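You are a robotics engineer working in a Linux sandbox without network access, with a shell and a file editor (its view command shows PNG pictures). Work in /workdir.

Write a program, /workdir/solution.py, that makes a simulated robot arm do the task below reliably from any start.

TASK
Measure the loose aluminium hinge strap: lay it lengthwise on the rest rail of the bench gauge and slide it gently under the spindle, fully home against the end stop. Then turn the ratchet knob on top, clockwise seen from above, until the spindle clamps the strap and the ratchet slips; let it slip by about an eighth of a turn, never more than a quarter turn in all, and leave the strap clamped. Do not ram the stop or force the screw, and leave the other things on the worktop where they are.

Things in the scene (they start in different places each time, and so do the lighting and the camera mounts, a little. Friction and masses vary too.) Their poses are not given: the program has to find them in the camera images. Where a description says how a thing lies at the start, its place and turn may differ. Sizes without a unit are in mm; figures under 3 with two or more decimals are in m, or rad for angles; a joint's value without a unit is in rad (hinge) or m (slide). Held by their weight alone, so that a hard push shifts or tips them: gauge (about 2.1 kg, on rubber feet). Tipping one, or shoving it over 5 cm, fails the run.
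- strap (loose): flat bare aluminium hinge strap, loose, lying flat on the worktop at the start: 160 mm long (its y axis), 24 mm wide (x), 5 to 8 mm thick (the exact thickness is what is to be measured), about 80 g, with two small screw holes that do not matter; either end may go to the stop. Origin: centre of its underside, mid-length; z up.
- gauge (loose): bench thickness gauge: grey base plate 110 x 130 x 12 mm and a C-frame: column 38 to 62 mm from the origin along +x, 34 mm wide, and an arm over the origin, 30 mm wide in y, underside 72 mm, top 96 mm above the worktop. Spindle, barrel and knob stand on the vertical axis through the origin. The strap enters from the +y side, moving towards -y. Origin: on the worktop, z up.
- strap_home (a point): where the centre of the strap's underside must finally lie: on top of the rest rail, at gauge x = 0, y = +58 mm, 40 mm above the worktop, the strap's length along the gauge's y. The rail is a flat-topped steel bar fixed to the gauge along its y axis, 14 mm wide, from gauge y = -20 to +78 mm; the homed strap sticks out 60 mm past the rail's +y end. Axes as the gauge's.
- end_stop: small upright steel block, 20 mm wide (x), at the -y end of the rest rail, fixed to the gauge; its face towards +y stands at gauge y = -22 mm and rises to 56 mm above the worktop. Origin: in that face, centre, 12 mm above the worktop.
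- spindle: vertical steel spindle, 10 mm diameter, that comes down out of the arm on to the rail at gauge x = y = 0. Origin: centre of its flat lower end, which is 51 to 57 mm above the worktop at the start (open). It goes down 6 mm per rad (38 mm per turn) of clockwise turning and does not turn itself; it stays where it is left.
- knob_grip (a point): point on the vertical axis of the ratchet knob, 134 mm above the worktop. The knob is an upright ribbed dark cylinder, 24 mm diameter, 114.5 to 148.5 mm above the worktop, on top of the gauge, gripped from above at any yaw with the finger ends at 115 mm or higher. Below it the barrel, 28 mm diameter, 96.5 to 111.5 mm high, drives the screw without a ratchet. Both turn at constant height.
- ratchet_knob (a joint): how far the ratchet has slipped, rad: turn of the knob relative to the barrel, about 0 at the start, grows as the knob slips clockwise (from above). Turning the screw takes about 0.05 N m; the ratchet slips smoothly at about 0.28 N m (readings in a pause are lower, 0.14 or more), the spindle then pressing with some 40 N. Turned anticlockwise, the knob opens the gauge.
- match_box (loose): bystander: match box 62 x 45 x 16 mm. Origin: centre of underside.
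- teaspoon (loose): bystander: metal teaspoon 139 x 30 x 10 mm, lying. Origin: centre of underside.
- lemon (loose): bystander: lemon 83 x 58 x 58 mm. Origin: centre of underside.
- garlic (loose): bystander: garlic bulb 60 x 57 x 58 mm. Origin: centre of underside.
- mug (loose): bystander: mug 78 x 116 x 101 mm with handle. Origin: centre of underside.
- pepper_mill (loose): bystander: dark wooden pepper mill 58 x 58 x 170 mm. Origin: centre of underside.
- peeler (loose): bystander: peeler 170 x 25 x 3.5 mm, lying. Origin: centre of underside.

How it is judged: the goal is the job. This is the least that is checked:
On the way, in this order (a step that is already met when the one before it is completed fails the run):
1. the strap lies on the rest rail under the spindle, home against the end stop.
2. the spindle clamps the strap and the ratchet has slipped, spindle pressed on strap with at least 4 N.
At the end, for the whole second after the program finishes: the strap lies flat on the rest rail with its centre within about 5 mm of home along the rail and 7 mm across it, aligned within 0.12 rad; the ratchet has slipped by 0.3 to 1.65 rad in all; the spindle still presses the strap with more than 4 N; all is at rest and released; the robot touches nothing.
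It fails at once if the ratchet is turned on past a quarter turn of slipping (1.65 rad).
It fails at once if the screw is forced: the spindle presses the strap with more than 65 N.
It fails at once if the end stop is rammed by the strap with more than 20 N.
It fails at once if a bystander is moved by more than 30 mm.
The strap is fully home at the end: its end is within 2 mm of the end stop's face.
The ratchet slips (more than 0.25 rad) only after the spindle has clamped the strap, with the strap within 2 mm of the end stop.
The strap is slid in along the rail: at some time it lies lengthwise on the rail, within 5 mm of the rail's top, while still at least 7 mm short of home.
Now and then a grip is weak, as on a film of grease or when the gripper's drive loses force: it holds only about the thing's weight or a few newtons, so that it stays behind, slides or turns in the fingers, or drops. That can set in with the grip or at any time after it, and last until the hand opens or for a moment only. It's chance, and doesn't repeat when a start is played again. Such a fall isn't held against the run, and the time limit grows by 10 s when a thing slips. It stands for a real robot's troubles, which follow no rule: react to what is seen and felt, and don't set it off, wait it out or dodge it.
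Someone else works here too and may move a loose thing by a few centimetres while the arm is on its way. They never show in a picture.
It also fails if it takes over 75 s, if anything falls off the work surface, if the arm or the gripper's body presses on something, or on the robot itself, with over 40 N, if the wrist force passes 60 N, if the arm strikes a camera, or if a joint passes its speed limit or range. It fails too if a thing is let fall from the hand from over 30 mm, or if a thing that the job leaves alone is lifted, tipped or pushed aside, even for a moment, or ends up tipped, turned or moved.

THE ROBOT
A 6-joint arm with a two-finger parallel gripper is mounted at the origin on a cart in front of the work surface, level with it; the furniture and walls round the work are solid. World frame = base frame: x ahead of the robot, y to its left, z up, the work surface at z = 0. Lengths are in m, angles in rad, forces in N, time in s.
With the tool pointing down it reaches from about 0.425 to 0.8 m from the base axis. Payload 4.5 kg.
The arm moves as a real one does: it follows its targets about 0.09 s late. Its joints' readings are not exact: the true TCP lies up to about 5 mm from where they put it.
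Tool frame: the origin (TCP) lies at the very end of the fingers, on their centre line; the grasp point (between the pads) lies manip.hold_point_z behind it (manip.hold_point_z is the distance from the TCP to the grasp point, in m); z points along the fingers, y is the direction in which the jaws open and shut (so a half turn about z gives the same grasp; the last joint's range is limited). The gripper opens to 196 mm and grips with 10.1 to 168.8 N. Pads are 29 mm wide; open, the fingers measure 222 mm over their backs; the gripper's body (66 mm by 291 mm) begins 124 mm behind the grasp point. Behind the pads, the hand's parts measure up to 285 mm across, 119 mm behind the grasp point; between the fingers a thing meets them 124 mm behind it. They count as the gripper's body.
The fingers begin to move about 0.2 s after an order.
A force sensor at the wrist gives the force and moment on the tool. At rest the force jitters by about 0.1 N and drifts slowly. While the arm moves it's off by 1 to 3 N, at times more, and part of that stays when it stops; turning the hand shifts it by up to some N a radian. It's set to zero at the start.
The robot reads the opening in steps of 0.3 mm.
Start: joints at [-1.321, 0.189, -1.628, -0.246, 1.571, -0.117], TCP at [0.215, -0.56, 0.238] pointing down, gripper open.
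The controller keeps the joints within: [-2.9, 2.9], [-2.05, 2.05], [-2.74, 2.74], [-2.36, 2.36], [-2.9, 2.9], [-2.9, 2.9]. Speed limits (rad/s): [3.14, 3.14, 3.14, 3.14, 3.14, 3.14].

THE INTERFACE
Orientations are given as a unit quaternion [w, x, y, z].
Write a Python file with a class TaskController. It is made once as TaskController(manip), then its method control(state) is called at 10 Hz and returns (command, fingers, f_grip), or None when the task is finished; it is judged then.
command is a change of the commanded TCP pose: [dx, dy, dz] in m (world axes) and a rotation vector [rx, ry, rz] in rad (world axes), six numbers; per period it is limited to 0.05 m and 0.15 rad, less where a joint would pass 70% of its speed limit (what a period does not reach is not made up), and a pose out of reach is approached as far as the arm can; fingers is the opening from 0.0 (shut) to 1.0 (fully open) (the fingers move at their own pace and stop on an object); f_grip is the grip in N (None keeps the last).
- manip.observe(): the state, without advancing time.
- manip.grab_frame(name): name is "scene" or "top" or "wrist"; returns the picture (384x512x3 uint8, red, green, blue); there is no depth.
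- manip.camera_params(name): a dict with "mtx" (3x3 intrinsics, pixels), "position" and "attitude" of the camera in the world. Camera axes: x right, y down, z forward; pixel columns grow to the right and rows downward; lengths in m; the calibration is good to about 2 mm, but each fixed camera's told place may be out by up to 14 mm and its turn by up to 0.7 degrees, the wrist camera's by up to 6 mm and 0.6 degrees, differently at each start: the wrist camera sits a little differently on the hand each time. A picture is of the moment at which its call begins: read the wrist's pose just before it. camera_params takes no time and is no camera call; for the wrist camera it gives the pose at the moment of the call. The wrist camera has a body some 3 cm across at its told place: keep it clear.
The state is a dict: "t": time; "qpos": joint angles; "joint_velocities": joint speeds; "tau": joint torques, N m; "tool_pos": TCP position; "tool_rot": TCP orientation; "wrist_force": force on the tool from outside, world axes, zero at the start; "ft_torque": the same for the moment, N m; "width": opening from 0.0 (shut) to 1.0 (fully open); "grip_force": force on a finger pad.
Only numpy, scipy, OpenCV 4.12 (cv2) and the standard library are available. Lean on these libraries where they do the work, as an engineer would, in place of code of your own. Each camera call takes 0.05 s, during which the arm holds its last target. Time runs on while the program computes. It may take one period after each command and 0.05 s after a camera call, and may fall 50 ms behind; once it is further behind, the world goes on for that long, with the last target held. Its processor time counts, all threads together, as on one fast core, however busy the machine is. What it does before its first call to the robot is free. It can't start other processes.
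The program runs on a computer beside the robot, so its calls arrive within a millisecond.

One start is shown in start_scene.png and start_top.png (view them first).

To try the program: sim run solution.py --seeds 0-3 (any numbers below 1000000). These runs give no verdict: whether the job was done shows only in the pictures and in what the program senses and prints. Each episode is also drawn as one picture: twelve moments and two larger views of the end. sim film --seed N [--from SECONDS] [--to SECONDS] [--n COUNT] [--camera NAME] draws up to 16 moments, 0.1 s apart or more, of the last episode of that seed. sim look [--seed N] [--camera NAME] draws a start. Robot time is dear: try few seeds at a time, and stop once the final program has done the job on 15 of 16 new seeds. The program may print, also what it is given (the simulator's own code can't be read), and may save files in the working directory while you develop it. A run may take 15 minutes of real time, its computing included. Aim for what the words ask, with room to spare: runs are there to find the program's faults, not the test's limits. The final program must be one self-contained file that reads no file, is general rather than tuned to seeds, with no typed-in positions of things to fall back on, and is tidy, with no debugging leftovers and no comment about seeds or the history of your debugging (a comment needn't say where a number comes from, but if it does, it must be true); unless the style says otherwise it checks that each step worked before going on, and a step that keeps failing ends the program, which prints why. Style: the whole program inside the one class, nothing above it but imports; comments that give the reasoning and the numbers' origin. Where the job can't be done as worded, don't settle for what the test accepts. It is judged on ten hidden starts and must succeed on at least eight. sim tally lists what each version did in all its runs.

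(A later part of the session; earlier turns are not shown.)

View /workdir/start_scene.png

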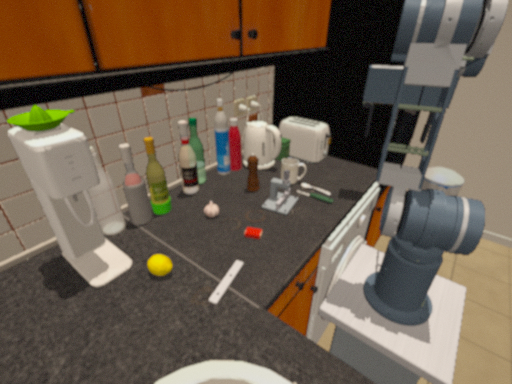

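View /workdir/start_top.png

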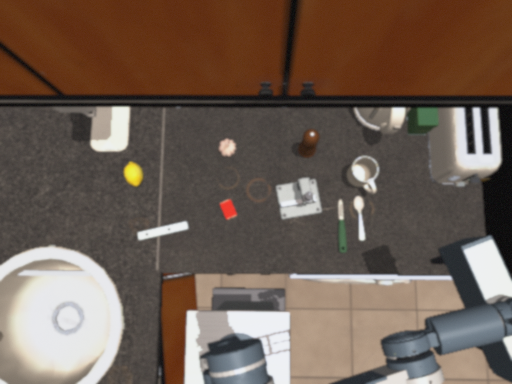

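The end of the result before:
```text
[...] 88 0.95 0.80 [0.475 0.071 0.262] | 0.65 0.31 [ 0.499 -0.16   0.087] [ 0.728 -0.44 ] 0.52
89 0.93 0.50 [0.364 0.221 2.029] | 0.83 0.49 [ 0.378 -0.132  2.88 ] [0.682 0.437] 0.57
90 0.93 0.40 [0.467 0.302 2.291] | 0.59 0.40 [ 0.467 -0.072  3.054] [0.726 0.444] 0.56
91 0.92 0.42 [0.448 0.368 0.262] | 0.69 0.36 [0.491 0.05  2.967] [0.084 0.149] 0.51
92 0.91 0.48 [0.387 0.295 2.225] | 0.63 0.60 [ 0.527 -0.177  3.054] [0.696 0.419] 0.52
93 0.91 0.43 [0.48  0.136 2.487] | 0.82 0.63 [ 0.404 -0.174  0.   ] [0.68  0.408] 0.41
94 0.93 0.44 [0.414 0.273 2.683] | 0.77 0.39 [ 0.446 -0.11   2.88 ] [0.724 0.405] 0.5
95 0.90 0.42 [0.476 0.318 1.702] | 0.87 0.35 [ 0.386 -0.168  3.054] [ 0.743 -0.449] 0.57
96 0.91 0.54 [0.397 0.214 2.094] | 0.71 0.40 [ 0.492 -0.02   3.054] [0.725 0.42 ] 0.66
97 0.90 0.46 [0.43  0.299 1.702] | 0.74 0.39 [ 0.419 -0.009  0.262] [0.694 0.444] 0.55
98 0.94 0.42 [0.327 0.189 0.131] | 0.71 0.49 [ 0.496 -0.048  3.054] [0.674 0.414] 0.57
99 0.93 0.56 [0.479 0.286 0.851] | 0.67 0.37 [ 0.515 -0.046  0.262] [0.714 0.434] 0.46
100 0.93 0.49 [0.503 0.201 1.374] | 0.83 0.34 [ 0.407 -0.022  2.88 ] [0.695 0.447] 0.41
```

```bash
cd /workdir; mkdir -p wr; for s in 2 3 4 5 6 7 11 20; do f=$(sim look --seed $s --camera wrist | sed 's/picture: //'); mv $f wr/$s.png; done; python3 -c "
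import cv2,numpy as np,glob
ims=[cv2.imread(f) for f in sorted(glob.glob('wr/*'))]
for i in ims:
  g=i[:,380:500].mean((1,2)); print(np.diff(g)[190:].argmin()+190)
cv2.imwrite('m.png',np.vstack([np.hstack(ims[:4]),np.hstack(ims[4:])]))"
```

View /workdir/m.png

```text
229
230
221
222
214
212
224
221
```

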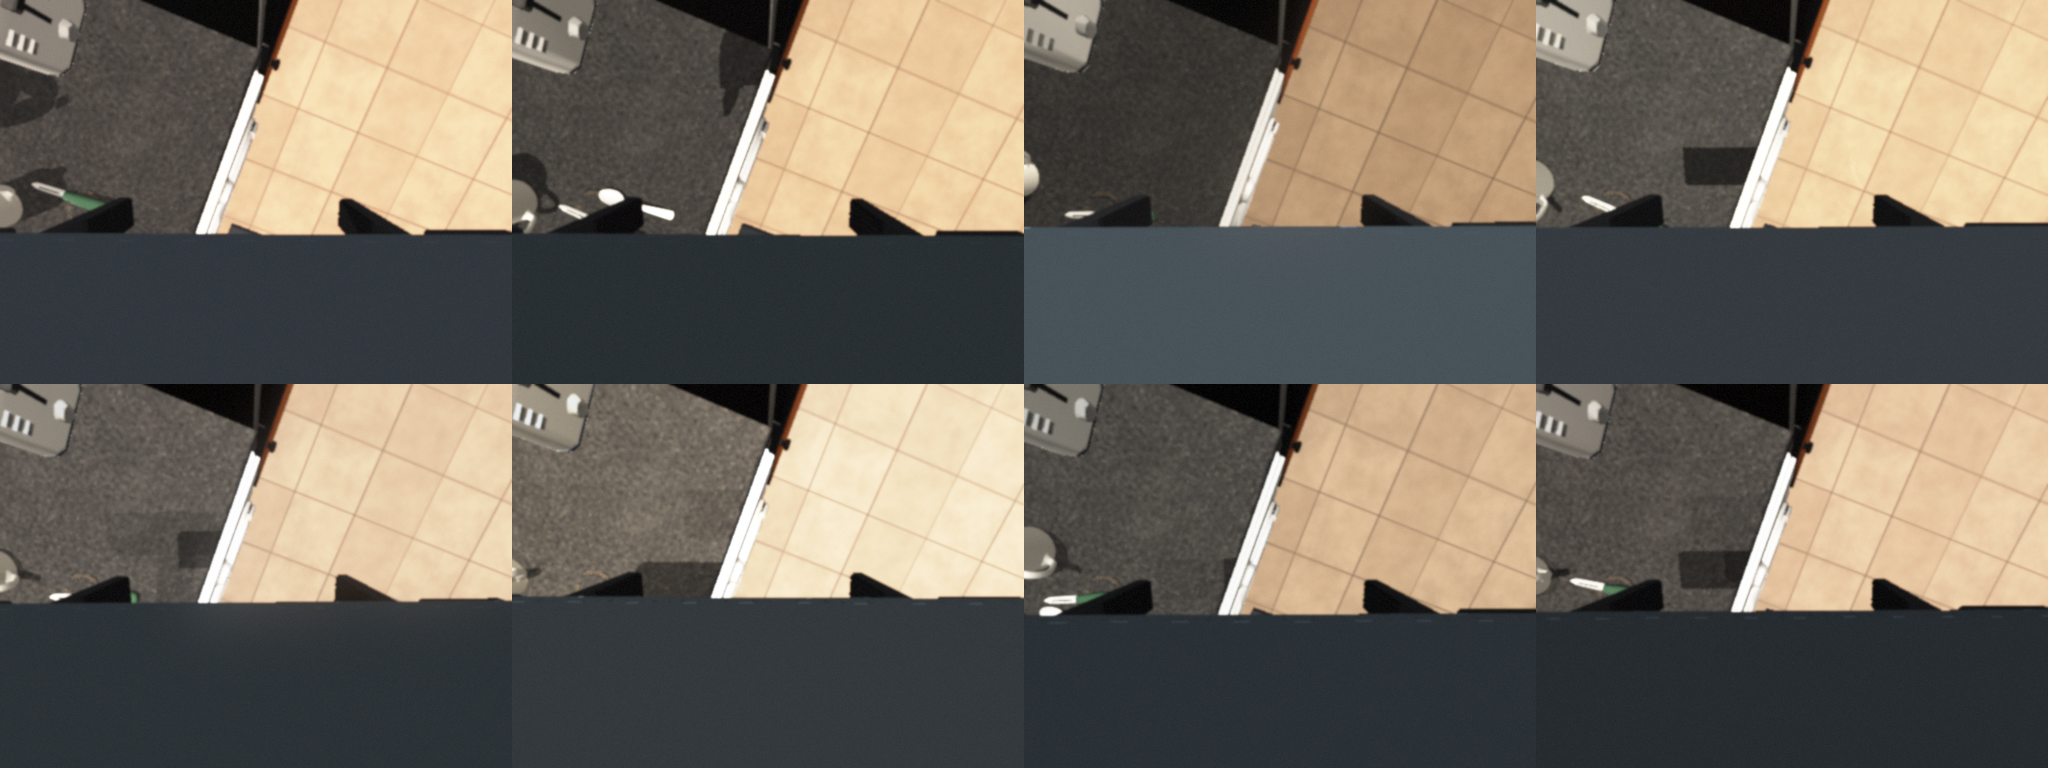

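```bash
cd /workdir; cat > solution.py <<'E'
import itertools

import cv2
import numpy as np
from scipy.optimize import least_squares
from scipy.spatial.transform import Rotation


class TaskController:
    """Puts the hinge strap into the bench gauge and clamps it with the ratchet.

    The top camera says roughly where things are, the wrist camera (calibrated on
    the gauge itself) says exactly where, and every contact is found by force.
    The steps are generators that yield one command per control period.
    A pose is (x, y, z, yaw); the tool always points straight down.
    Units: m, rad, N, s.
    """

    class Setback(Exception):
        """A step did not work, but another try may."""

    class Failure(Exception):
        """The job cannot go on."""

    # Sizes from the task description.
    STRAP_SIZE = np.array([0.024, 0.160])
    STRAP_THICK = 0.0065        # middle of 5 to 8 mm
    PLATE_SIZE = np.array([0.110, 0.130])
    PLATE_TOP = 0.012
    RAIL_TOP = 0.040
    HOME_Y = 0.058
    KNOB_RADIUS = 0.012
    KNOB_TOP = 0.1485
    MAX_OPENING = 0.196
    # Measured in wrist pictures: the plate's centre in the gauge frame, and the
    # corner screws' distance from that centre.
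    PLATE_CENTRE = np.array([0.012, 0.018, 0.012])
    SCREW = np.array([0.0445, 0.0545])
    # The wall cabinets, triangulated from the fixed cameras, begin here; the
    # upright wrist does not fit under them, so the job's things are in front.
    CABINET_X = 0.63

    PERIOD = 0.1
    SURVEY_Z = 0.19             # finger ends clear the tallest bystander (170 mm)
    CARRY_Z = 0.08              # clears lemon and garlic (58 mm), yet a fall is short
    SET_DOWN_Y = 0.090          # the strap's leading end is then 5 mm short of the spindle
    KNOB_GRIP_Z = 0.1225        # pads centred on the 134 mm grip point, 11 mm over the barrel
    SLIP_GOAL = np.pi / 4
    SLIP_TORQUE = 0.2           # the screw takes 0.05 N m, the slipping ratchet 0.28

    def __init__(self, manip):
        cv2.setNumThreads(1)
        self.manip = manip
        self.state = manip.observe()
        self.target = self.tool_pose()      # where the commands so far lead
        self.opening = 0.05
        self.grip = 30.0
        self.holding = False
        self.mount = np.zeros(6)            # wrist camera's shift and turn from its told pose
        self.table_z = None                 # what the arm reads with its fingers on the worktop
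        self.gauge = None
        self.gauge_edges = self.model_gauge()
        self.strap_edges = self.model_strap()
        self.steps = self.job()

    def control(self, state):
        self.state = state
        try:
            command = next(self.steps)
        except StopIteration:
            return None
        except (self.Setback, self.Failure) as reason:
            self.say(f"giving up: {reason}")
            return None
        return command, self.opening / self.MAX_OPENING, self.grip

    def say(self, text):
        print(f"[{self.state['t']:4.1f} s] {text}")

    # ------------------------------------------------------------------ the job

    def job(self):
        strap = self.survey()
        strap = yield from self.calibrate(strap)
        yield from self.load(strap)
        yield from self.clamp()

    def survey(self):
        """Finds the gauge and the strap in the top picture; returns the strap's pose."""
        view = self.picture("top")
        plate = self.search_worktop(view, self.PLATE_SIZE, self.PLATE_TOP, spare=1, least=0.5)
        strap = self.search_worktop(view, self.STRAP_SIZE, self.STRAP_THICK, spare=0, least=0.6)
        if plate is None or strap is None:
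            raise self.Failure(f"the {'gauge' if plate is None else 'strap'} is not in the top picture")
        # The outline repeats every half turn; the C-frame opens towards the robot.
        self.gauge = np.r_[self.place(plate, -self.PLATE_CENTRE), plate[3]]
        return np.r_[strap[:2], 0.0, strap[3]]

    def calibrate(self, strap):
        """Calibrates the wrist camera on the gauge; returns the corrected strap pose.

        A mounting error turns with the hand and the gauge does not, so two
        pictures at nearly opposite yaws tell the two apart.
        """
        rough = self.gauge.copy()
        sightings = []
        for side in (1.2, -1.5, 1.2, -1.5):
            yaw = np.arctan2(self.gauge[1], self.gauge[0]) + side
            yield from self.view_from(self.place(self.gauge, self.PLATE_CENTRE), self.SURVEY_Z, yaw)
            view = self.picture("wrist")
            self.find_gauge(view)
            sightings.append((view, self.gauge))
            if len(sightings) > 1 and self.fit_mount(sightings[-2:]):
                # The top camera is out by about the same at both things. A shift
                # beyond what its told errors explain means the gauge was moved.
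                shift = (self.gauge - rough) * [1, 1, 0, 0]
                return strap + shift * (np.linalg.norm(shift) < 0.025)
        raise self.Failure("the wrist pictures of the gauge keep disagreeing")

    def load(self, strap):
        """Gets the strap from the worktop to the end stop, starting over after a slip."""
        free_spot = None
        for _ in range(5):
            try:
                if strap is None:
                    strap = yield from self.find_lost_strap()
                if strap[2] < self.RAIL_TOP / 2:
                    strap = yield from self.inspect_strap(strap)
                    free_spot = strap if free_spot is None else free_spot
                    yield from self.pick_up(strap)
                    yield from self.lay_on_rail()
                    yield from self.slide_home()
                    strap = yield from self.inspect_rail()
                for _ in range(3):
                    if self.is_home(strap):
                        return
                    yield from self.regrip_on_rail(strap)
                    yield from self.slide_home()
                    strap = yield from self.inspect_rail()
                raise self.Failure("the strap will not stay against the end stop")
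            except self.Setback as reason:
                self.say(f"setback: {reason}")
                yield from self.empty_hand(free_spot)
                strap = None
        raise self.Failure("the strap could not be put on the rail in five tries")

    def inspect_strap(self, strap):
        """Looks at the strap from just above it; returns its pose."""
        for _ in range(3):
            yaw = self.grasp_yaw(strap)
            yield from self.view_from(strap[:3], 0.11, yaw, ahead=0.02)
            seen = self.find_strap(self.picture("wrist"), strap, reach=0.07, turn=0.6)
            if seen is None:
                raise self.Setback("the strap is not where it was seen")
            if np.linalg.norm((seen - strap)[:2]) < 0.025:
                return seen
            strap = seen
        raise self.Setback("the strap keeps moving")

    def pick_up(self, strap):
        """Grips the strap by its edges at mid-length, where its weight does not turn it."""
        # 7 mm to spare each side; any wider only brings the fingers nearer to bystanders.
        self.opening = self.STRAP_SIZE[0] + 0.014
        for _ in range(3):
            yield from self.move(self.grasp_pose(strap, 0.03))
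            seen = self.find_strap(self.picture("wrist"), strap, reach=0.05, turn=0.4)
            if seen is None:
                raise self.Setback("the strap is not under the hand")
            shift, strap = np.linalg.norm((seen - strap)[:2]), seen
            if shift < 0.005:
                break
            yield from self.move(self.target * [1, 1, 0, 1] + [0, 0, self.CARRY_Z, 0])
            yield from self.move(self.grasp_pose(strap, self.CARRY_Z))
        else:
            raise self.Setback("the strap keeps moving")

        # The arm's height is 5 mm uncertain and the strap may be only 5 mm thick, so
        # the fingers feel for the worktop and then stand just clear of it.
        start = 0.0065 if self.table_z is None else self.table_z + 0.003
        yield from self.move(self.grasp_pose(strap, start), speed=0.1)
        if not (yield from self.feel([0, 0, -1], 0.014, step=0.0005, force=2.5)):
            raise self.Setback("no worktop felt beside the strap")
        yield from self.unload([0, 0, 1])
        floor = self.tool_pose()[2]
        if self.table_z is None:
            self.table_z = floor
        yield from self.move(self.target + [0, 0, 0.0005, 0], settle=False)
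        yield from self.close(self.STRAP_SIZE[0], 30.0, "strap")
        self.holding = True
        self.grip_height = self.tool_pose()[2] - floor
        self.grip_offset = self.relative(self.tool_pose(), strap)[0]
        yield from self.move(np.r_[self.target[:2], self.CARRY_Z, self.target[3]], speed=0.15)

        expected = self.held_strap()
        seen = self.find_strap(self.picture("wrist"), expected, reach=0.02, turn=0.05)
        if seen is None or abs(self.relative(expected, seen)[1]) > 0.004:
            raise self.Setback("the strap has shifted in the fingers")
        self.grip_offset = self.relative(self.tool_pose(), seen)[0]

    def lay_on_rail(self):
        """Carries the strap over and sets it on the rail, short of the spindle."""
        # The first stop leaves the leading end 45 mm from the frame, in case the
        # gauge has been moved; each stop ends with a fresh look at it.
        yield from self.move(self.rail_pose(0.140, self.CARRY_Z), speed=0.25)
        for _ in range(3):
            if self.find_gauge(self.picture("wrist")) > 0.01:
                yield from self.move(self.rail_pose(0.140, self.CARRY_Z))
                continue
            yield from self.move(self.rail_pose(self.SET_DOWN_Y, self.rail_z() + 0.010), speed=0.15)
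            if self.find_gauge(self.picture("wrist")) < 0.004:
                break
            yield from self.move(self.rail_pose(0.140, self.CARRY_Z))
        else:
            raise self.Setback("the gauge keeps moving")
        yield from self.move(self.rail_pose(self.SET_DOWN_Y, self.rail_z() + 0.005))
        if not (yield from self.feel([0, 0, -1], 0.009, step=0.0005, force=2.0)):
            raise self.Setback("no rail felt under the strap")
        yield from self.unload([0, 0, 1])
        self.say(f"strap on the rail, {1e3 * (self.tool_pose()[2] - self.rail_z()):+.1f} mm from the expected height")

    def slide_home(self):
        """Slides the held strap along the rail until the end stop is felt, and lets go."""
        inwards = self.place(self.gauge, [0, -1, 0]) - self.gauge[:3]
        to_go = self.relative(self.gauge, self.held_strap())[1] - self.HOME_Y
        # 10 mm/s as far as the cameras can vouch for, then 3 mm/s to meet the stop.
        creep = 0.003
        if (yield from self.feel(inwards, to_go - creep, step=0.001, force=5.0)):
            yield from self.unload(-inwards)
        felt = yield from self.feel(inwards, 2 * creep, step=0.0003, force=3.0)
        short = self.relative(self.gauge, self.held_strap())[1] - self.HOME_Y
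        self.say(f"end stop {'felt' if felt else 'not felt'}, {1e3 * short:+.1f} mm from where it was seen")
        if short > 0.006:
            raise self.Setback("the strap is blocked on its way in")
        yield from self.release(0.045)

    def inspect_rail(self):
        """Rises clear and measures the strap against the gauge; returns the strap's pose."""
        yield from self.move(self.target + [0, 0, 0.03, 0], settle=False)
        self.opening = 0.06
        yield from self.view_from(self.place(self.gauge, [0, 0.08, 0]), self.SURVEY_Z, self.target[3])
        view = self.picture("wrist")
        self.find_gauge(view, loaded=True)
        self.last_sighting = (view, self.gauge)
        strap = self.find_on_rail(view)
        if strap is None:
            raise self.Setback("the strap is not lying on the rail")
        return strap

    def is_home(self, strap):
        across, along, _, turn = self.relative(self.gauge, strap)
        turn = self.wrap(turn, np.pi)
        self.say(f"strap seen {1e3 * (along - self.HOME_Y):+.1f} mm from home, "
                 f"{1e3 * across:+.1f} mm across, turned {turn:+.3f} rad")
        # Inside the 2 mm, 7 mm and 0.12 rad that are asked, by more than the camera errs.
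        return along - self.HOME_Y < 0.0012 and abs(across) < 0.004 and abs(turn) < 0.06

    def regrip_on_rail(self, strap):
        """Takes a fresh grip on a strap that lies on the rail, and squares it up."""
        along = self.relative(self.gauge, strap)[1]
        self.grip_offset, self.opening = 0.0, 0.045
        yield from self.move(self.rail_pose(along, self.rail_z() + 0.03), speed=0.2)
        yield from self.move(self.rail_pose(along, self.rail_z()), speed=0.08)
        yield from self.close(self.STRAP_SIZE[0], 30.0, "strap")
        self.holding = True

    def empty_hand(self, free_spot):
        """Leaves the hand open and clear; a strap still in it goes back where it first lay."""
        if self.holding:
            try:
                here = self.relative(self.gauge, self.target)
                if np.hypot(here[0], here[1]) < 0.14:
                    yield from self.move(self.target + [0, 0, 0.002, 0], settle=False, limit=40.0)
                    yield from self.move(self.rail_pose(0.140, self.target[2]), speed=0.08, settle=False)
                yield from self.move(np.r_[self.target[:2], self.CARRY_Z, self.target[3]], settle=False)
                yield from self.move(self.grasp_pose(free_spot, self.CARRY_Z), settle=False)
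                yield from self.move(self.grasp_pose(free_spot, self.table_z + 0.025))
                yield from self.feel([0, 0, -1], 0.022, step=0.001, force=2.5)
            except self.Setback as reason:
                self.say(f"while putting the strap back: {reason}")
        yield from self.release(0.04)
        yield from self.move(np.r_[self.target[:2], self.SURVEY_Z, self.target[3]], limit=40.0)

    def find_lost_strap(self):
        """Searches from above, first right here and then from beside the gauge."""
        self.opening = 0.06
        for spot in (None, [0, 0.12, 0], [0, 0.28, 0], [0, 0, 0]):
            if spot is not None:
                yield from self.view_from(self.place(self.gauge, spot), self.SURVEY_Z, self.rail_pose(0, 0)[3])
            view = self.picture("wrist")
            strap = self.find_on_rail(view)
            if strap is None:
                strap = self.find_strap(view, self.target * [1, 1, 0, 1], reach=0.2, turn=np.pi / 2)
            if strap is not None:
                return strap
        raise self.Failure("the strap is lost")

    def clamp(self):
        """Turns the knob until the ratchet has slipped an eighth of a turn."""
        slipped = 0.0
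        for _ in range(4):
            try:
                mark = yield from self.grip_knob()
                turned, felt = yield from self.turn_knob(self.SLIP_GOAL - slipped)
            except self.Setback as reason:
                self.say(f"setback: {reason}")
                mark, turned, felt = None, 0.0, 0.0
            slipped += felt
            yield from self.release(0.05)
            yield from self.move(np.r_[self.target[:2], self.SURVEY_Z, self.target[3]], settle=False)
            yield from self.view_from(self.gauge[:3], self.SURVEY_Z, self.target[3])
            view = self.picture("wrist")
            self.find_gauge(view, loaded=True)
            now = self.knob_mark(view)
            self.say(f"hand turned {turned:.2f}, felt {felt:.2f}, marks {mark} {now}")
            if slipped > 0.75 * self.SLIP_GOAL:
                self.say(f"done: strap clamped, ratchet slipped about {slipped:.2f} rad")
                return
        raise self.Failure("the ratchet could not be made to slip")

    def grip_knob(self):
        """Closes on the knob with the tool on its axis; returns the bearing of its mark."""
        # This yaw leaves the last joint over 4 rad of clockwise travel.
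        yaw = np.arctan2(self.gauge[1], self.gauge[0]) + 1.4
        self.opening = 0.05
        for _ in range(3):
            yield from self.view_from(self.gauge[:3], self.SURVEY_Z, yaw)
            view = self.picture("wrist")
            self.find_gauge(view, loaded=True)
            mark = self.knob_mark(view)
            yield from self.move(np.r_[self.gauge[:2], self.SURVEY_Z - 0.01, yaw])
            if self.find_gauge(self.picture("wrist"), loaded=True, keep=0.004) < 0.004:
                break
        else:
            raise self.Setback("the gauge keeps moving")
        yield from self.move(np.r_[self.gauge[:2], self.table_z + self.KNOB_GRIP_Z, yaw], speed=0.1)
        self.rest_force, self.rest_torque = yield from self.tare()
        yield from self.close(2 * self.KNOB_RADIUS, 60.0, "knob")
        return mark

    def turn_knob(self, slip_wanted):
        """Turns clockwise; returns the hand's turn and how much of it the ratchet slipped."""
        start = last = self.tool_pose()[3]
        slipped = 0.0
        # At most 12 mm of spindle travel is 2 rad; any more means the fingers are sliding.
        while start - self.target[3] < 2.3 + slip_wanted:
            in_flight = last - self.target[3]
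            step = min(0.06, slip_wanted - slipped - in_flight * (slipped > 0))
            if step < 0.01:
                break
            push = (self.state["wrist_force"] - self.rest_force)[:2]
            give = 2e-5 * (push - np.clip(push, -3.0, 3.0))
            yield self.advance(np.r_[np.clip(give, -0.0004, 0.0004), 0, -step])
            yaw = self.tool_pose()[3]
            if self.state["ft_torque"][2] - self.rest_torque[2] > self.SLIP_TORQUE:
                slipped += last - yaw
            last = yaw
        yield from self.wait(2)
        if slipped > 0:
            slipped += last - self.tool_pose()[3]
        return start - self.tool_pose()[3], slipped

    # ------------------------------------------------------- poses for the hand

    def tool_pose(self):
        """The measured TCP pose, its yaw unwrapped as the joints have it."""
        axis = Rotation.from_quat(self.state["tool_rot"], scalar_first=True).apply([1, 0, 0])
        by_joints = self.state["qpos"][0] - self.state["qpos"][5]
        return np.r_[self.state["tool_pos"], by_joints + self.wrap(np.arctan2(axis[1], axis[0]) - by_joints)]

    def grasp_yaw(self, strap):
        """Of the two yaws that put the jaws across the strap, the one nearer the insertion's."""
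        bearing = np.arctan2(strap[1], strap[0])
        # Centred so that the last joint stays between -0.8 and 2.4 rad.
        middle = bearing - 0.95
        return middle + self.wrap(strap[3] - np.pi / 2 - middle, np.pi)

    def grasp_pose(self, strap, z):
        return np.r_[strap[:2], z, self.grasp_yaw(strap)]

    def held_strap(self):
        tool = self.tool_pose()
        centre = self.place(tool, [self.grip_offset, 0, -self.table_z - self.grip_height])
        return np.r_[centre, tool[3] + np.pi / 2]

    def rail_z(self):
        """The TCP height at which the held strap rests on the rail."""
        return self.table_z + self.RAIL_TOP + self.grip_height

    def rail_pose(self, along, z):
        """The hand pose that has the strap's centre at this gauge y, camera facing the spindle."""
        return np.r_[self.place(self.gauge, [0, along + self.grip_offset, 0])[:2], z, self.gauge[3] - np.pi / 2]

    grip_offset = 0.0
    grip_height = 0.0

    def view_from(self, point, z, yaw, ahead=0.067):
        """Stops with the point this far ahead of the TCP; the camera sits 67 mm ahead."""
        spot = point[:2] - ahead * np.array([np.cos(yaw), np.sin(yaw)])
        yield from self.move(np.r_[spot, z, yaw])

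    # --------------------------------------------------------- motion and touch

    def advance(self, delta):
        """The command that shifts the target by (dx, dy, dz, dyaw)."""
        if self.holding and self.state["width"] * self.MAX_OPENING < self.STRAP_SIZE[0] - 0.005:
            self.holding = False
            raise self.Setback("the strap has slipped out of the fingers")
        self.target = self.target + delta
        return np.r_[delta[:3], 0.0, 0.0, delta[3]]

    def wait(self, periods):
        for _ in range(periods):
            yield self.advance(np.zeros(4))

    def move(self, goal, speed=0.3, settle=True, limit=15.0):
        """Moves in a straight line with ramped speed; stops if anything is in the way."""
        delta = goal - self.target
        # 1.2 rad/s of yaw and 0.3 m/s stay under the controller's own clipping.
        cruise = max(np.linalg.norm(delta[:3]) / speed, abs(delta[3]) / 1.2) / self.PERIOD
        count = int(np.ceil(cruise)) + 2
        ramp = np.arange(1, count + 1)
        shares = np.minimum(np.minimum(ramp, ramp[::-1]), 3)
        before = self.state["wrist_force"]
        for share in shares / shares.sum():
            yield self.advance(share * delta)
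            if np.linalg.norm(self.state["wrist_force"] - before) > limit:
                yield self.advance(-2 * share * delta)
                yield from self.settle()
                raise self.Setback("the hand ran into something")
        if settle:
            yield from self.settle()

    def settle(self):
        """Waits for rest, then counts from the measured pose, so errors do not add up."""
        yield from self.wait(2)
        for _ in range(8):
            if np.abs(self.state["joint_velocities"]).max() < 0.01:
                break
            yield from self.wait(1)
        self.target = self.tool_pose()

    def tare(self):
        """The sensor's offset changes with every move: returns its force and moment here."""
        readings = []
        for _ in range(2):
            yield from self.wait(1)
            readings.append((self.state["wrist_force"], self.state["ft_torque"]))
        return np.mean(readings, axis=0)

    def feel(self, direction, distance, step, force):
        """Creeps on until something pushes back; returns whether it did."""
        direction = np.asarray(direction, float)
        self.rest_force, self.rest_torque = yield from self.tare()
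        # The two idle periods at the end let the lagging arm arrive.
        for length in [step] * int(round(distance / step)) + [0.0, 0.0]:
            yield self.advance(np.r_[length * direction, 0])
            if (self.rest_force - self.state["wrist_force"]) @ direction > force:
                return True
        return False

    def unload(self, away):
        """Backs out of the contact that feel() found until it barely touches."""
        away = np.asarray(away, float)
        yield from self.wait(1)
        for _ in range(15):
            load = (self.state["wrist_force"] - self.rest_force) @ away
            if load < 1.0:
                break
            yield self.advance(np.r_[np.clip(2e-5 * load, 0.0001, 0.0005) * away, 0])

    def close(self, width, force, name):
        """Shuts the fingers and checks that they stopped on something this wide."""
        self.opening, self.grip = 0.0, force
        yield from self.wait(3)
        for _ in range(15):
            before = self.state["width"]
            yield from self.wait(1)
            if abs(self.state["width"] - before) * self.MAX_OPENING < 0.0002:
                break
        found = self.state["width"] * self.MAX_OPENING
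        if abs(found - width) > 0.004:
            raise self.Setback(f"the fingers closed to {1e3 * found:.0f} mm, not on the {name}")

    def release(self, opening):
        self.holding, self.opening = False, opening
        for _ in range(15):
            yield from self.wait(1)
            if self.state["width"] * self.MAX_OPENING > opening - 0.004:
                return
        raise self.Failure("the fingers do not open")

    # ----------------------------------------------------------------- geometry

    @staticmethod
    def wrap(angle, period=2 * np.pi):
        return (angle + period / 2) % period - period / 2

    @staticmethod
    def place(pose, points):
        """Points given in the pose's frame, in the world."""
        c, s = np.cos(pose[3]), np.sin(pose[3])
        return np.asarray(points) @ np.array([[c, s, 0], [-s, c, 0], [0, 0, 1]]) + pose[:3]

    def relative(self, frame, pose):
        """A world pose in another pose's frame."""
        return np.r_[self.place(np.r_[0, 0, 0, -frame[3]], (pose - frame)[:3]), pose[3] - frame[3]]

    @staticmethod
    def box(x, y, z):
        return np.array(list(itertools.product(x, y, z)))

    # Edge models have a row per sample: x, y, z, the outward normal's x and y,
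    # and whether the inside is brighter (1), darker (-1) or may be either (0).

    @staticmethod
    def rectangle(centre, size):
        rows = []
        for axis, sign in itertools.product((0, 1), (-1, 1)):
            length = size[1 - axis]
            for along in np.linspace(0.004 - length / 2, length / 2 - 0.004, max(7, int(length / 0.006))):
                row = np.r_[centre, 0, 0, 1]
                row[axis] += sign * size[axis] / 2
                row[1 - axis] += along
                row[3 + axis] = sign
                rows.append(row)
        return np.array(rows)

    @staticmethod
    def circle(centre, radius, count, shade):
        angles = np.linspace(0, 2 * np.pi, count, endpoint=False)
        normals = np.c_[np.cos(angles), np.sin(angles)]
        return np.c_[centre[:2] + radius * normals, np.full(count, centre[2]), normals, np.full(count, shade)]

    def model_gauge(self):
        screws = [self.circle(self.PLATE_CENTRE + np.r_[self.SCREW * corner, 0.001], 0.0035, 8, -1)
                  for corner in itertools.product((-1, 1), repeat=2)]
        knob = self.circle(np.array([0, 0, self.KNOB_TOP]), self.KNOB_RADIUS, 24, 0)
        return np.vstack([self.rectangle(self.PLATE_CENTRE, self.PLATE_SIZE), knob, *screws])

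    def model_strap(self):
        return self.rectangle([0, 0, self.STRAP_THICK], self.STRAP_SIZE)

    def frame_solids(self):
        """Boxes round the gauge's upper parts, which hide what lies lower."""
        return [self.place(self.gauge, self.box(*extent)) for extent in (
            ((0.038, 0.062), (-0.017, 0.017), (0.012, 0.096)),      # column
            ((-0.016, 0.062), (-0.015, 0.015), (0.072, 0.096)),     # arm
            ((-0.014, 0.014), (-0.014, 0.014), (0.096, 0.1485)),    # barrel and knob
            ((-0.010, 0.010), (-0.032, -0.022), (0.012, 0.056)))]   # end stop

    def strap_solid(self, pose):
        return self.place(pose, self.box((-0.014, 0.014), (-0.084, 0.084), (0, 0.008)))

    # ------------------------------------------------------------------- vision

    def picture(self, name):
        self.state = self.manip.observe()
        told = self.manip.camera_params(name)
        # The darkest colour channel keeps bare metal bright and dims coloured things.
        grey = self.manip.grab_frame(name).min(axis=2).astype(np.float32)
        return {"grey": grey, "mtx": told["mtx"], "eye": told["position"], "wrist": name == "wrist",
                "axes": Rotation.from_quat(told["attitude"], scalar_first=True).as_matrix(),
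                "tool": self.tool_pose(), "gap": self.state["width"] * self.MAX_OPENING}

    def camera(self, view, mount=None):
        """The view's 3 x 4 projection, with the wrist camera's mounting corrected."""
        eye, axes = view["eye"], view["axes"]
        if view["wrist"]:
            mount = self.mount if mount is None else mount
            eye, axes = eye + axes @ mount[:3], axes @ Rotation.from_rotvec(mount[3:]).as_matrix()
        return view["mtx"] @ np.c_[axes.T, -axes.T @ eye]

    def project(self, view, points, mount=None):
        matrix = self.camera(view, mount)
        image = points @ matrix[:, :3].T + matrix[:, 3]
        return image[:, :2] / image[:, 2:]

    def clear_pixels(self, view, solids=()):
        """A mask of the pixels that neither the hand nor these solids cover."""
        clear = np.ones(view["grey"].shape, np.uint8)
        solids = list(solids)
        if view["wrist"]:
            clear[206:] = 0     # the gripper's body was seen to begin at rows 212 to 235
            for side in (-1, 1):
                faces = side * (view["gap"] / 2 + np.array([-0.002, 0.02]))
                solids.append(self.place(view["tool"], self.box((-0.018, 0.018), faces, (0, 0.13))))
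        for solid in solids:
            cv2.fillConvexPoly(clear, cv2.convexHull(self.project(view, solid).round().astype(np.int32)), 0)
        return cv2.erode(clear, np.ones((5, 5), np.uint8), borderValue=0)

    def search(self, view, size, centre, reach, yaws, spare=0, solids=()):
        """Looks for a bright level rectangle; returns (score, pose) pairs, best first.

        Each half of a long side and each end scores up to 1 for brightness rising
        inwards. The score mixes their mean with their worst, bar `spare` of them.
        Gradients of the logarithm are the same in light and in shadow.
        """
        cell = 0.003
        hx, hy = np.round(size / 2 / cell).astype(int)
        m = int(reach / cell)
        n = m + hy + 2
        log = np.log(cv2.GaussianBlur(view["grey"], (0, 0), 0.7) + 8)
        clear = self.clear_pixels(view, solids).astype(np.float32)
        found = []
        for yaw in yaws:
            pose = np.r_[centre, yaw]
            origin, right, down = self.place(pose, cell * np.array([[-n, -n, 0], [1 - n, -n, 0], [-n, 1 - n, 0]]))
            plane = self.camera(view) @ np.r_[np.c_[right - origin, down - origin, origin], [[0, 0, 1]]]
            flat, seen = (cv2.warpPerspective(image, plane, (2 * n + 1,) * 2,
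                                              flags=cv2.INTER_LINEAR | cv2.WARP_INVERSE_MAP)
                          for image in (log, clear))
            gx, gy = (cv2.Sobel(flat, cv2.CV_32F, *order, scale=0.25) for order in ((1, 0), (0, 1)))
            # Steps well over the worktop's speckle (15 %) all count alike.
            weight = seen / cv2.sqrt(gx * gx + gy * gy + 0.15 ** 2)
            parts = []
            for slope, window, offsets in (
                    (gx, (1, hy | 1), [(k, k * hx, j * (hy // 2)) for k in (-1, 1) for j in (-1, 1)]),
                    (gy, (2 * hx - 3, 1), [(k, 0, k * hy) for k in (-1, 1)])):
                rise, unknown = cv2.blur(slope * weight, window), 0.5 * (1 - cv2.blur(seen, window))
                for sign, dx, dy in offsets:
                    area = np.s_[n + dy - m:n + dy + m + 1, n + dx - m:n + dx + m + 1]
                    parts.append(unknown[area] - sign * rise[area])
            parts = np.array(parts)
            worst = np.partition(parts, spare, axis=0)[spare] if spare else parts.min(axis=0)
            score = (parts.mean(axis=0) + worst) / 2
            for _ in range(2):
                row, col = np.unravel_index(score.argmax(), score.shape)
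                found.append((score[row, col], np.r_[self.place(pose, [(col - m) * cell, (row - m) * cell, 0]), yaw]))
                score[max(row - 15, 0):row + 15, max(col - 15, 0):col + 15] = -1
        return sorted(found, key=lambda pair: -pair[0])

    def search_worktop(self, view, size, z, spare, least):
        """The best rectangle within reach and in front of the cabinets, or None."""
        yaws = np.linspace(-np.pi / 2, np.pi / 2, 44, endpoint=False)
        for score, pose in self.search(view, size, [0.5, 0, z], 0.5, yaws, spare):
            if score > least and pose[0] < self.CABINET_X and 0.3 < np.hypot(*pose[:2]) < 0.8:
                return pose
        return None

    def match(self, view, edges, pose, solids, reach):
        """Finds the picture's edge within `reach` pixels of each visible sample.

        Returns the samples, the pixels found and the edges' normals in the picture.
        """
        pixels = self.project(view, self.place(pose, edges[:, :3]))
        tangent = self.project(view, self.place(pose, edges[:, :3] + 1e-3 * edges[:, [4, 3, 2]] * [-1, 1, 0])) - pixels
        tangent /= np.linalg.norm(tangent, axis=1, keepdims=True)
        normal = tangent[:, ::-1] * [-1, 1]     # outwards, for a camera above the edge

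        def sample(image, points, how):
            points = points.astype(np.float32)
            return cv2.remap(image, points[..., 0], points[..., 1], how)

        # Nothing but the hand can hide the knob's top.
        low, high = (sample(self.clear_pixels(view, hiding), pixels[:, None], cv2.INTER_NEAREST)[:, 0] > 0
                     for hiding in (solids, ()))
        visible = np.where(edges[:, 2] > 0.1, high, low)
        offsets = np.arange(-reach - 1, reach + 1.1, 0.25)
        lines = pixels[:, None] + offsets[:, None] * normal[:, None]
        profile = np.mean([sample(view["grey"], lines + k * tangent[:, None], cv2.INTER_CUBIC)
                           for k in (-0.7, 0, 0.7)], axis=0)
        fall = profile[:, :-8] - profile[:, 8:]
        fall = np.where(edges[:, 5:] == 0, np.abs(fall), edges[:, 5:] * fall)
        offsets = offsets[4:-4]
        best = (fall * np.exp(-0.5 * (offsets / reach) ** 2)).argmax(axis=1)
        # The middle of the slope, to a fraction of a pixel.
        peak = fall[np.arange(len(best)), best]
        weights = np.maximum(fall - 0.6 * peak[:, None], 0) * (np.abs(offsets - offsets[best, None]) < 1.6) + 1e-9
        found = pixels + normal * (weights @ offsets / weights.sum(axis=1))[:, None]
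        # Samples without a clear step get no pull, and count against the fit.
        found[peak < 4 + 0.06 * profile.mean(axis=1)] = np.nan
        return edges[visible], found[visible], normal[visible]

    def fit(self, sightings, edges, solids, free_mount=False, height_error=0.002):
        """Fits a pose, and the camera's mounting if asked, to edges in (view, pose) pairs.

        Returns the pose, the mounting and the share of the samples that agree.
        """
        views, poses = zip(*sightings)
        prior = np.r_[np.mean(poses, axis=0), 0.0, np.zeros(6 * free_mount)]
        # x, y, z, yaw; how far bright faces bleed outwards in pixels; the mounting,
        # with spreads of about two thirds of its told limits.
        spread = np.r_[0.02, 0.02, height_error, 0.2, 0.5, [0.004] * 3, [0.007] * 3][:len(prior)]
        values = prior

        def misses(values, matches):
            mount = values[5:] if free_mount else None
            return np.concatenate([
                ((found - self.project(view, self.place(values, samples[:, :3]), mount)) * normal).sum(axis=1)
                - values[4] * (samples[:, 5] > 0)
                for view, (samples, found, normal) in zip(views, matches)])

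        def residuals(scaled, matches):
            # A Cauchy loss on the edges alone, so that stray shadows do not pull.
            miss = np.nan_to_num(misses(prior + scaled * spread, matches))
            return np.r_[np.sign(miss) * 0.6 * np.sqrt(np.log1p((miss / 0.6) ** 2)), scaled]

        for reach in (2.5,) if free_mount else (5.0, 3.0, 2.5):
            matches = [self.match(view, edges, pose, solids(pose), reach) for view, pose in zip(views, poses)]
            scaled = least_squares(residuals, (values - prior) / spread, args=(matches,), max_nfev=25).x
            values = prior + scaled * spread
            poses = [values[:4]] * len(views)
        agree = np.abs(misses(values, matches)) < 1.0
        # Edges of both directions must be there, or the pose could slide along them.
        normals = np.abs(np.concatenate([samples[:, 3:5] for samples, _, _ in matches]))
        enough = (normals[agree] > 0.9).sum(axis=0).min() >= 4
        return values[:4], values[5:], agree.mean() if enough else 0.0

    def gauge_solids(self, pose, loaded=False):
        """What hides the plate of a gauge at this pose."""
        solids = self.frame_solids(pose)
        solids.append(self.place(pose, self.box((-0.007, 0.007), (-0.02, 0.078), (0.012, 0.04))))   # rail
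        if loaded:
            solids.append(self.strap_solid(np.r_[self.place(pose, [0, self.HOME_Y, self.RAIL_TOP]), pose[3]]))
        if self.holding:
            solids.append(self.strap_solid(self.held_strap()))
        return solids

    def find_gauge(self, view, loaded=False, keep=0.0):
        """Updates the gauge's pose, unless it moved less than `keep`; returns the shift."""
        centre = self.place(self.gauge * [1, 1, 0, 1], self.PLATE_CENTRE)
        yaws = self.gauge[3] + np.linspace(-0.42, 0.42, 15)
        for _, plate in self.search(view, self.PLATE_SIZE, centre, 0.07, yaws, spare=1)[:3]:
            guess = np.r_[self.place(plate, -self.PLATE_CENTRE), plate[3]]
            pose, _, share = self.fit([(view, guess)], self.gauge_edges, lambda at: self.gauge_solids(at, loaded))
            if share > 0.55:
                shift = np.linalg.norm((pose - self.gauge) * [1, 1, 0, 0.1])
                if shift >= keep:
                    self.gauge = pose
                return shift
        raise self.Setback("the wrist camera cannot make out the gauge")

    def fit_mount(self, sightings):
        """Calibrates the wrist camera on views of the gauge; returns whether they agree."""
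        pose, mount, share = self.fit(sightings, self.gauge_edges, self.gauge_solids, free_mount=True)
        # Far beyond the told 6 mm, it is the gauge that has moved between the views.
        if share < 0.55 or np.linalg.norm(mount[:2]) > 0.010:
            return False
        self.gauge, self.mount = pose, mount
        return True

    def find_strap(self, view, guess, reach, turn):
        """The pose of a strap near the guess and at about its height, or None."""
        solids = self.frame_solids(self.gauge)
        yaws = guess[3] + np.linspace(-turn, turn, 2 * int(turn / 0.05) + 1)
        centre = guess[:3] + [0, 0, self.STRAP_THICK]
        for score, pose in self.search(view, self.STRAP_SIZE, centre, reach, yaws, solids=solids)[:3]:
            if score > 0.5:
                pose, _, share = self.fit([(view, pose - [0, 0, self.STRAP_THICK, 0])],
                                          self.strap_edges, lambda at: solids)
                if share > 0.6:
                    return pose
        return None

    def find_on_rail(self, view):
        """The pose of a strap that lies along the rail, or None."""
        home = np.r_[self.place(self.gauge, [0, self.HOME_Y, self.RAIL_TOP]), self.gauge[3]]
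        return self.find_strap(view, home, reach=0.025, turn=0.15)

    def knob_mark(self, view):
        """The bearing of the white mark on the knob's top, or None if it does not stand out."""
        rings = [self.circle(np.array([0, 0, self.KNOB_TOP]), radius, 120, 0)[:, :3] for radius in (0.005, 0.007, 0.009)]
        pixels = np.float32([self.project(view, self.place(self.gauge, ring)) for ring in rings])
        shade = cv2.remap(view["grey"], pixels[..., 0], pixels[..., 1], cv2.INTER_LINEAR).mean(axis=0)
        level = np.median(shade)
        if shade.max() < 1.1 * level:
            return None
        weights = np.maximum(shade - (level + shade.max()) / 2, 0)
        return self.gauge[3] + np.angle(weights @ np.exp(2j * np.pi * np.arange(120) / 120))
E
sed -i 's/def frame_solids(self):/def frame_solids(self, pose):/; s/return \[self.place(self.gauge, self.box(\*extent))/return [self.place(pose, self.box(*extent))/' solution.py
cat > dbg_tail.py <<'E'


import pickle, os, time
_Base = TaskController
class TaskController(_Base):
    def __init__(s, m):
        np.set_printoptions(precision=4, suppress=True, linewidth=200)
        s._views=[]; s._log=[]; s._fits=[]
        super().__init__(m)
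    def picture(s, name):
        v = super().picture(name); v['t']=s.state['t']; s._views.append(v); return v
    def fit(s, sightings, edges, solids, **k):
        r = super().fit(sightings, edges, solids, **k)
        for v,_ in sightings: s._fits.append((v, edges, r[0], r[1] if len(r[1]) else s.mount.copy(), r[2], solids(r[0])))
        if VERB: print('   fit t=%.1f'%s.state['t'], 'gauge' if edges is s.gauge_edges else 'strap', r[0], r[1] if len(r[1]) else '', '%.2f'%r[2])
        return r
    def control(s, st):
        try: r = super().control(st)
        except Exception:
            import traceback; print(traceback.format_exc()); r=None
        names=[]; g=s.steps
        while g is not None and hasattr(g,'gi_code'): names.append(g.gi_code.co_name); g=g.gi_yieldfrom
        s._log.append((st, s.target.copy(), '/'.join(names[1:])))
        if r is None:
            tag=int(s._views[0]['eye'][0]*1e6)%100000
            print('tag',tag); pickle.dump((s._views,s._log,s._fits),open(f'd/r{tag}.pkl','wb'))
        return r
E
cat > go.sh <<'E'
#!/bin/bash
(cat solution.py; echo "VERB=${2:-0}"; cat dbg_tail.py) > dbg.py; sim run dbg.py --seeds $1
E
chmod +x go.sh
cat > t2.py <<'E'
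import cv2,numpy as np,pickle,time
from scipy.spatial.transform import Rotation as R
from solution import *
np.set_printoptions(precision=4,suppress=True,linewidth=200)
P,L=pickle.load(open('d/p1.pkl','rb'))
class M:
    def observe(s): return P[s.i][2]
    def camera_params(s,n): return P[s.i][1]
    def grab_frame(s,n): return P[s.i][3]
m=M();m.i=0;T=TaskController(m)
st=T.survey();print(st,T.gauge)
S=[]
for i in (2,8,5,6):
    m.i=i;v=T.picture('wrist');t=time.time();print(T.find_gauge(v),T.gauge,time.time()-t);S.append((v,T.gauge))
t=time.time();print(T.fit(S[:2],T.gauge_edges,T.gauge_solids,True),time.time()-t);print(T.fit(S,T.gauge_edges,T.gauge_solids,True));T.fit_mount(S[:2])
for v,_ in S: T.find_gauge(v);print(T.gauge,T.knob_mark(v))
for i in (9,10):
    m.i=i;print(T.find_strap(T.picture('wrist'),st,.07,.6))
E
python3 t2.py
```

```text
[0.3828 0.2846 0.     0.2142] [ 0.4792 -0.0249  0.      0.2856]
0.01781298201588388 [ 0.4907 -0.0384 -0.0022  0.2745] 0.05911993980407715
0.013400144099290518 [ 0.4797 -0.0461 -0.0014  0.2758] 0.05761384963989258
0.013405379771867235 [ 0.4909 -0.0386 -0.0023  0.2767] 0.07091760635375977
0.01012854206014365 [ 0.4809 -0.0373 -0.002   0.2757] 0.07126688957214355
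(array([ 0.4855, -0.0425, -0.0026,  0.276 ]), array([ 0.0046, -0.0021, -0.0038,  0.0028,  0.0025,  0.0004]), np.float64(0.9109947643979057)) 0.06289839744567871
(array([ 0.4852, -0.0426, -0.0023,  0.2731]), array([ 0.0061, -0.0023, -0.0018,  0.0035, -0.0017,  0.0024]), np.float64(0.896640826873385))
[ 0.4853 -0.0425 -0.0011  0.2758] -0.6844675182273008
[ 0.4856 -0.0426 -0.0008  0.2753] -1.1561227597161199
[ 0.4857 -0.0426 -0.0002  0.278 ] -0.7505132454935126
[ 0.4846 -0.0429 -0.0012  0.2755] -0.7641045923231069
[0.39   0.2685 0.0002 0.1892]
[0.3899 0.2689 0.0007 0.1897]
```

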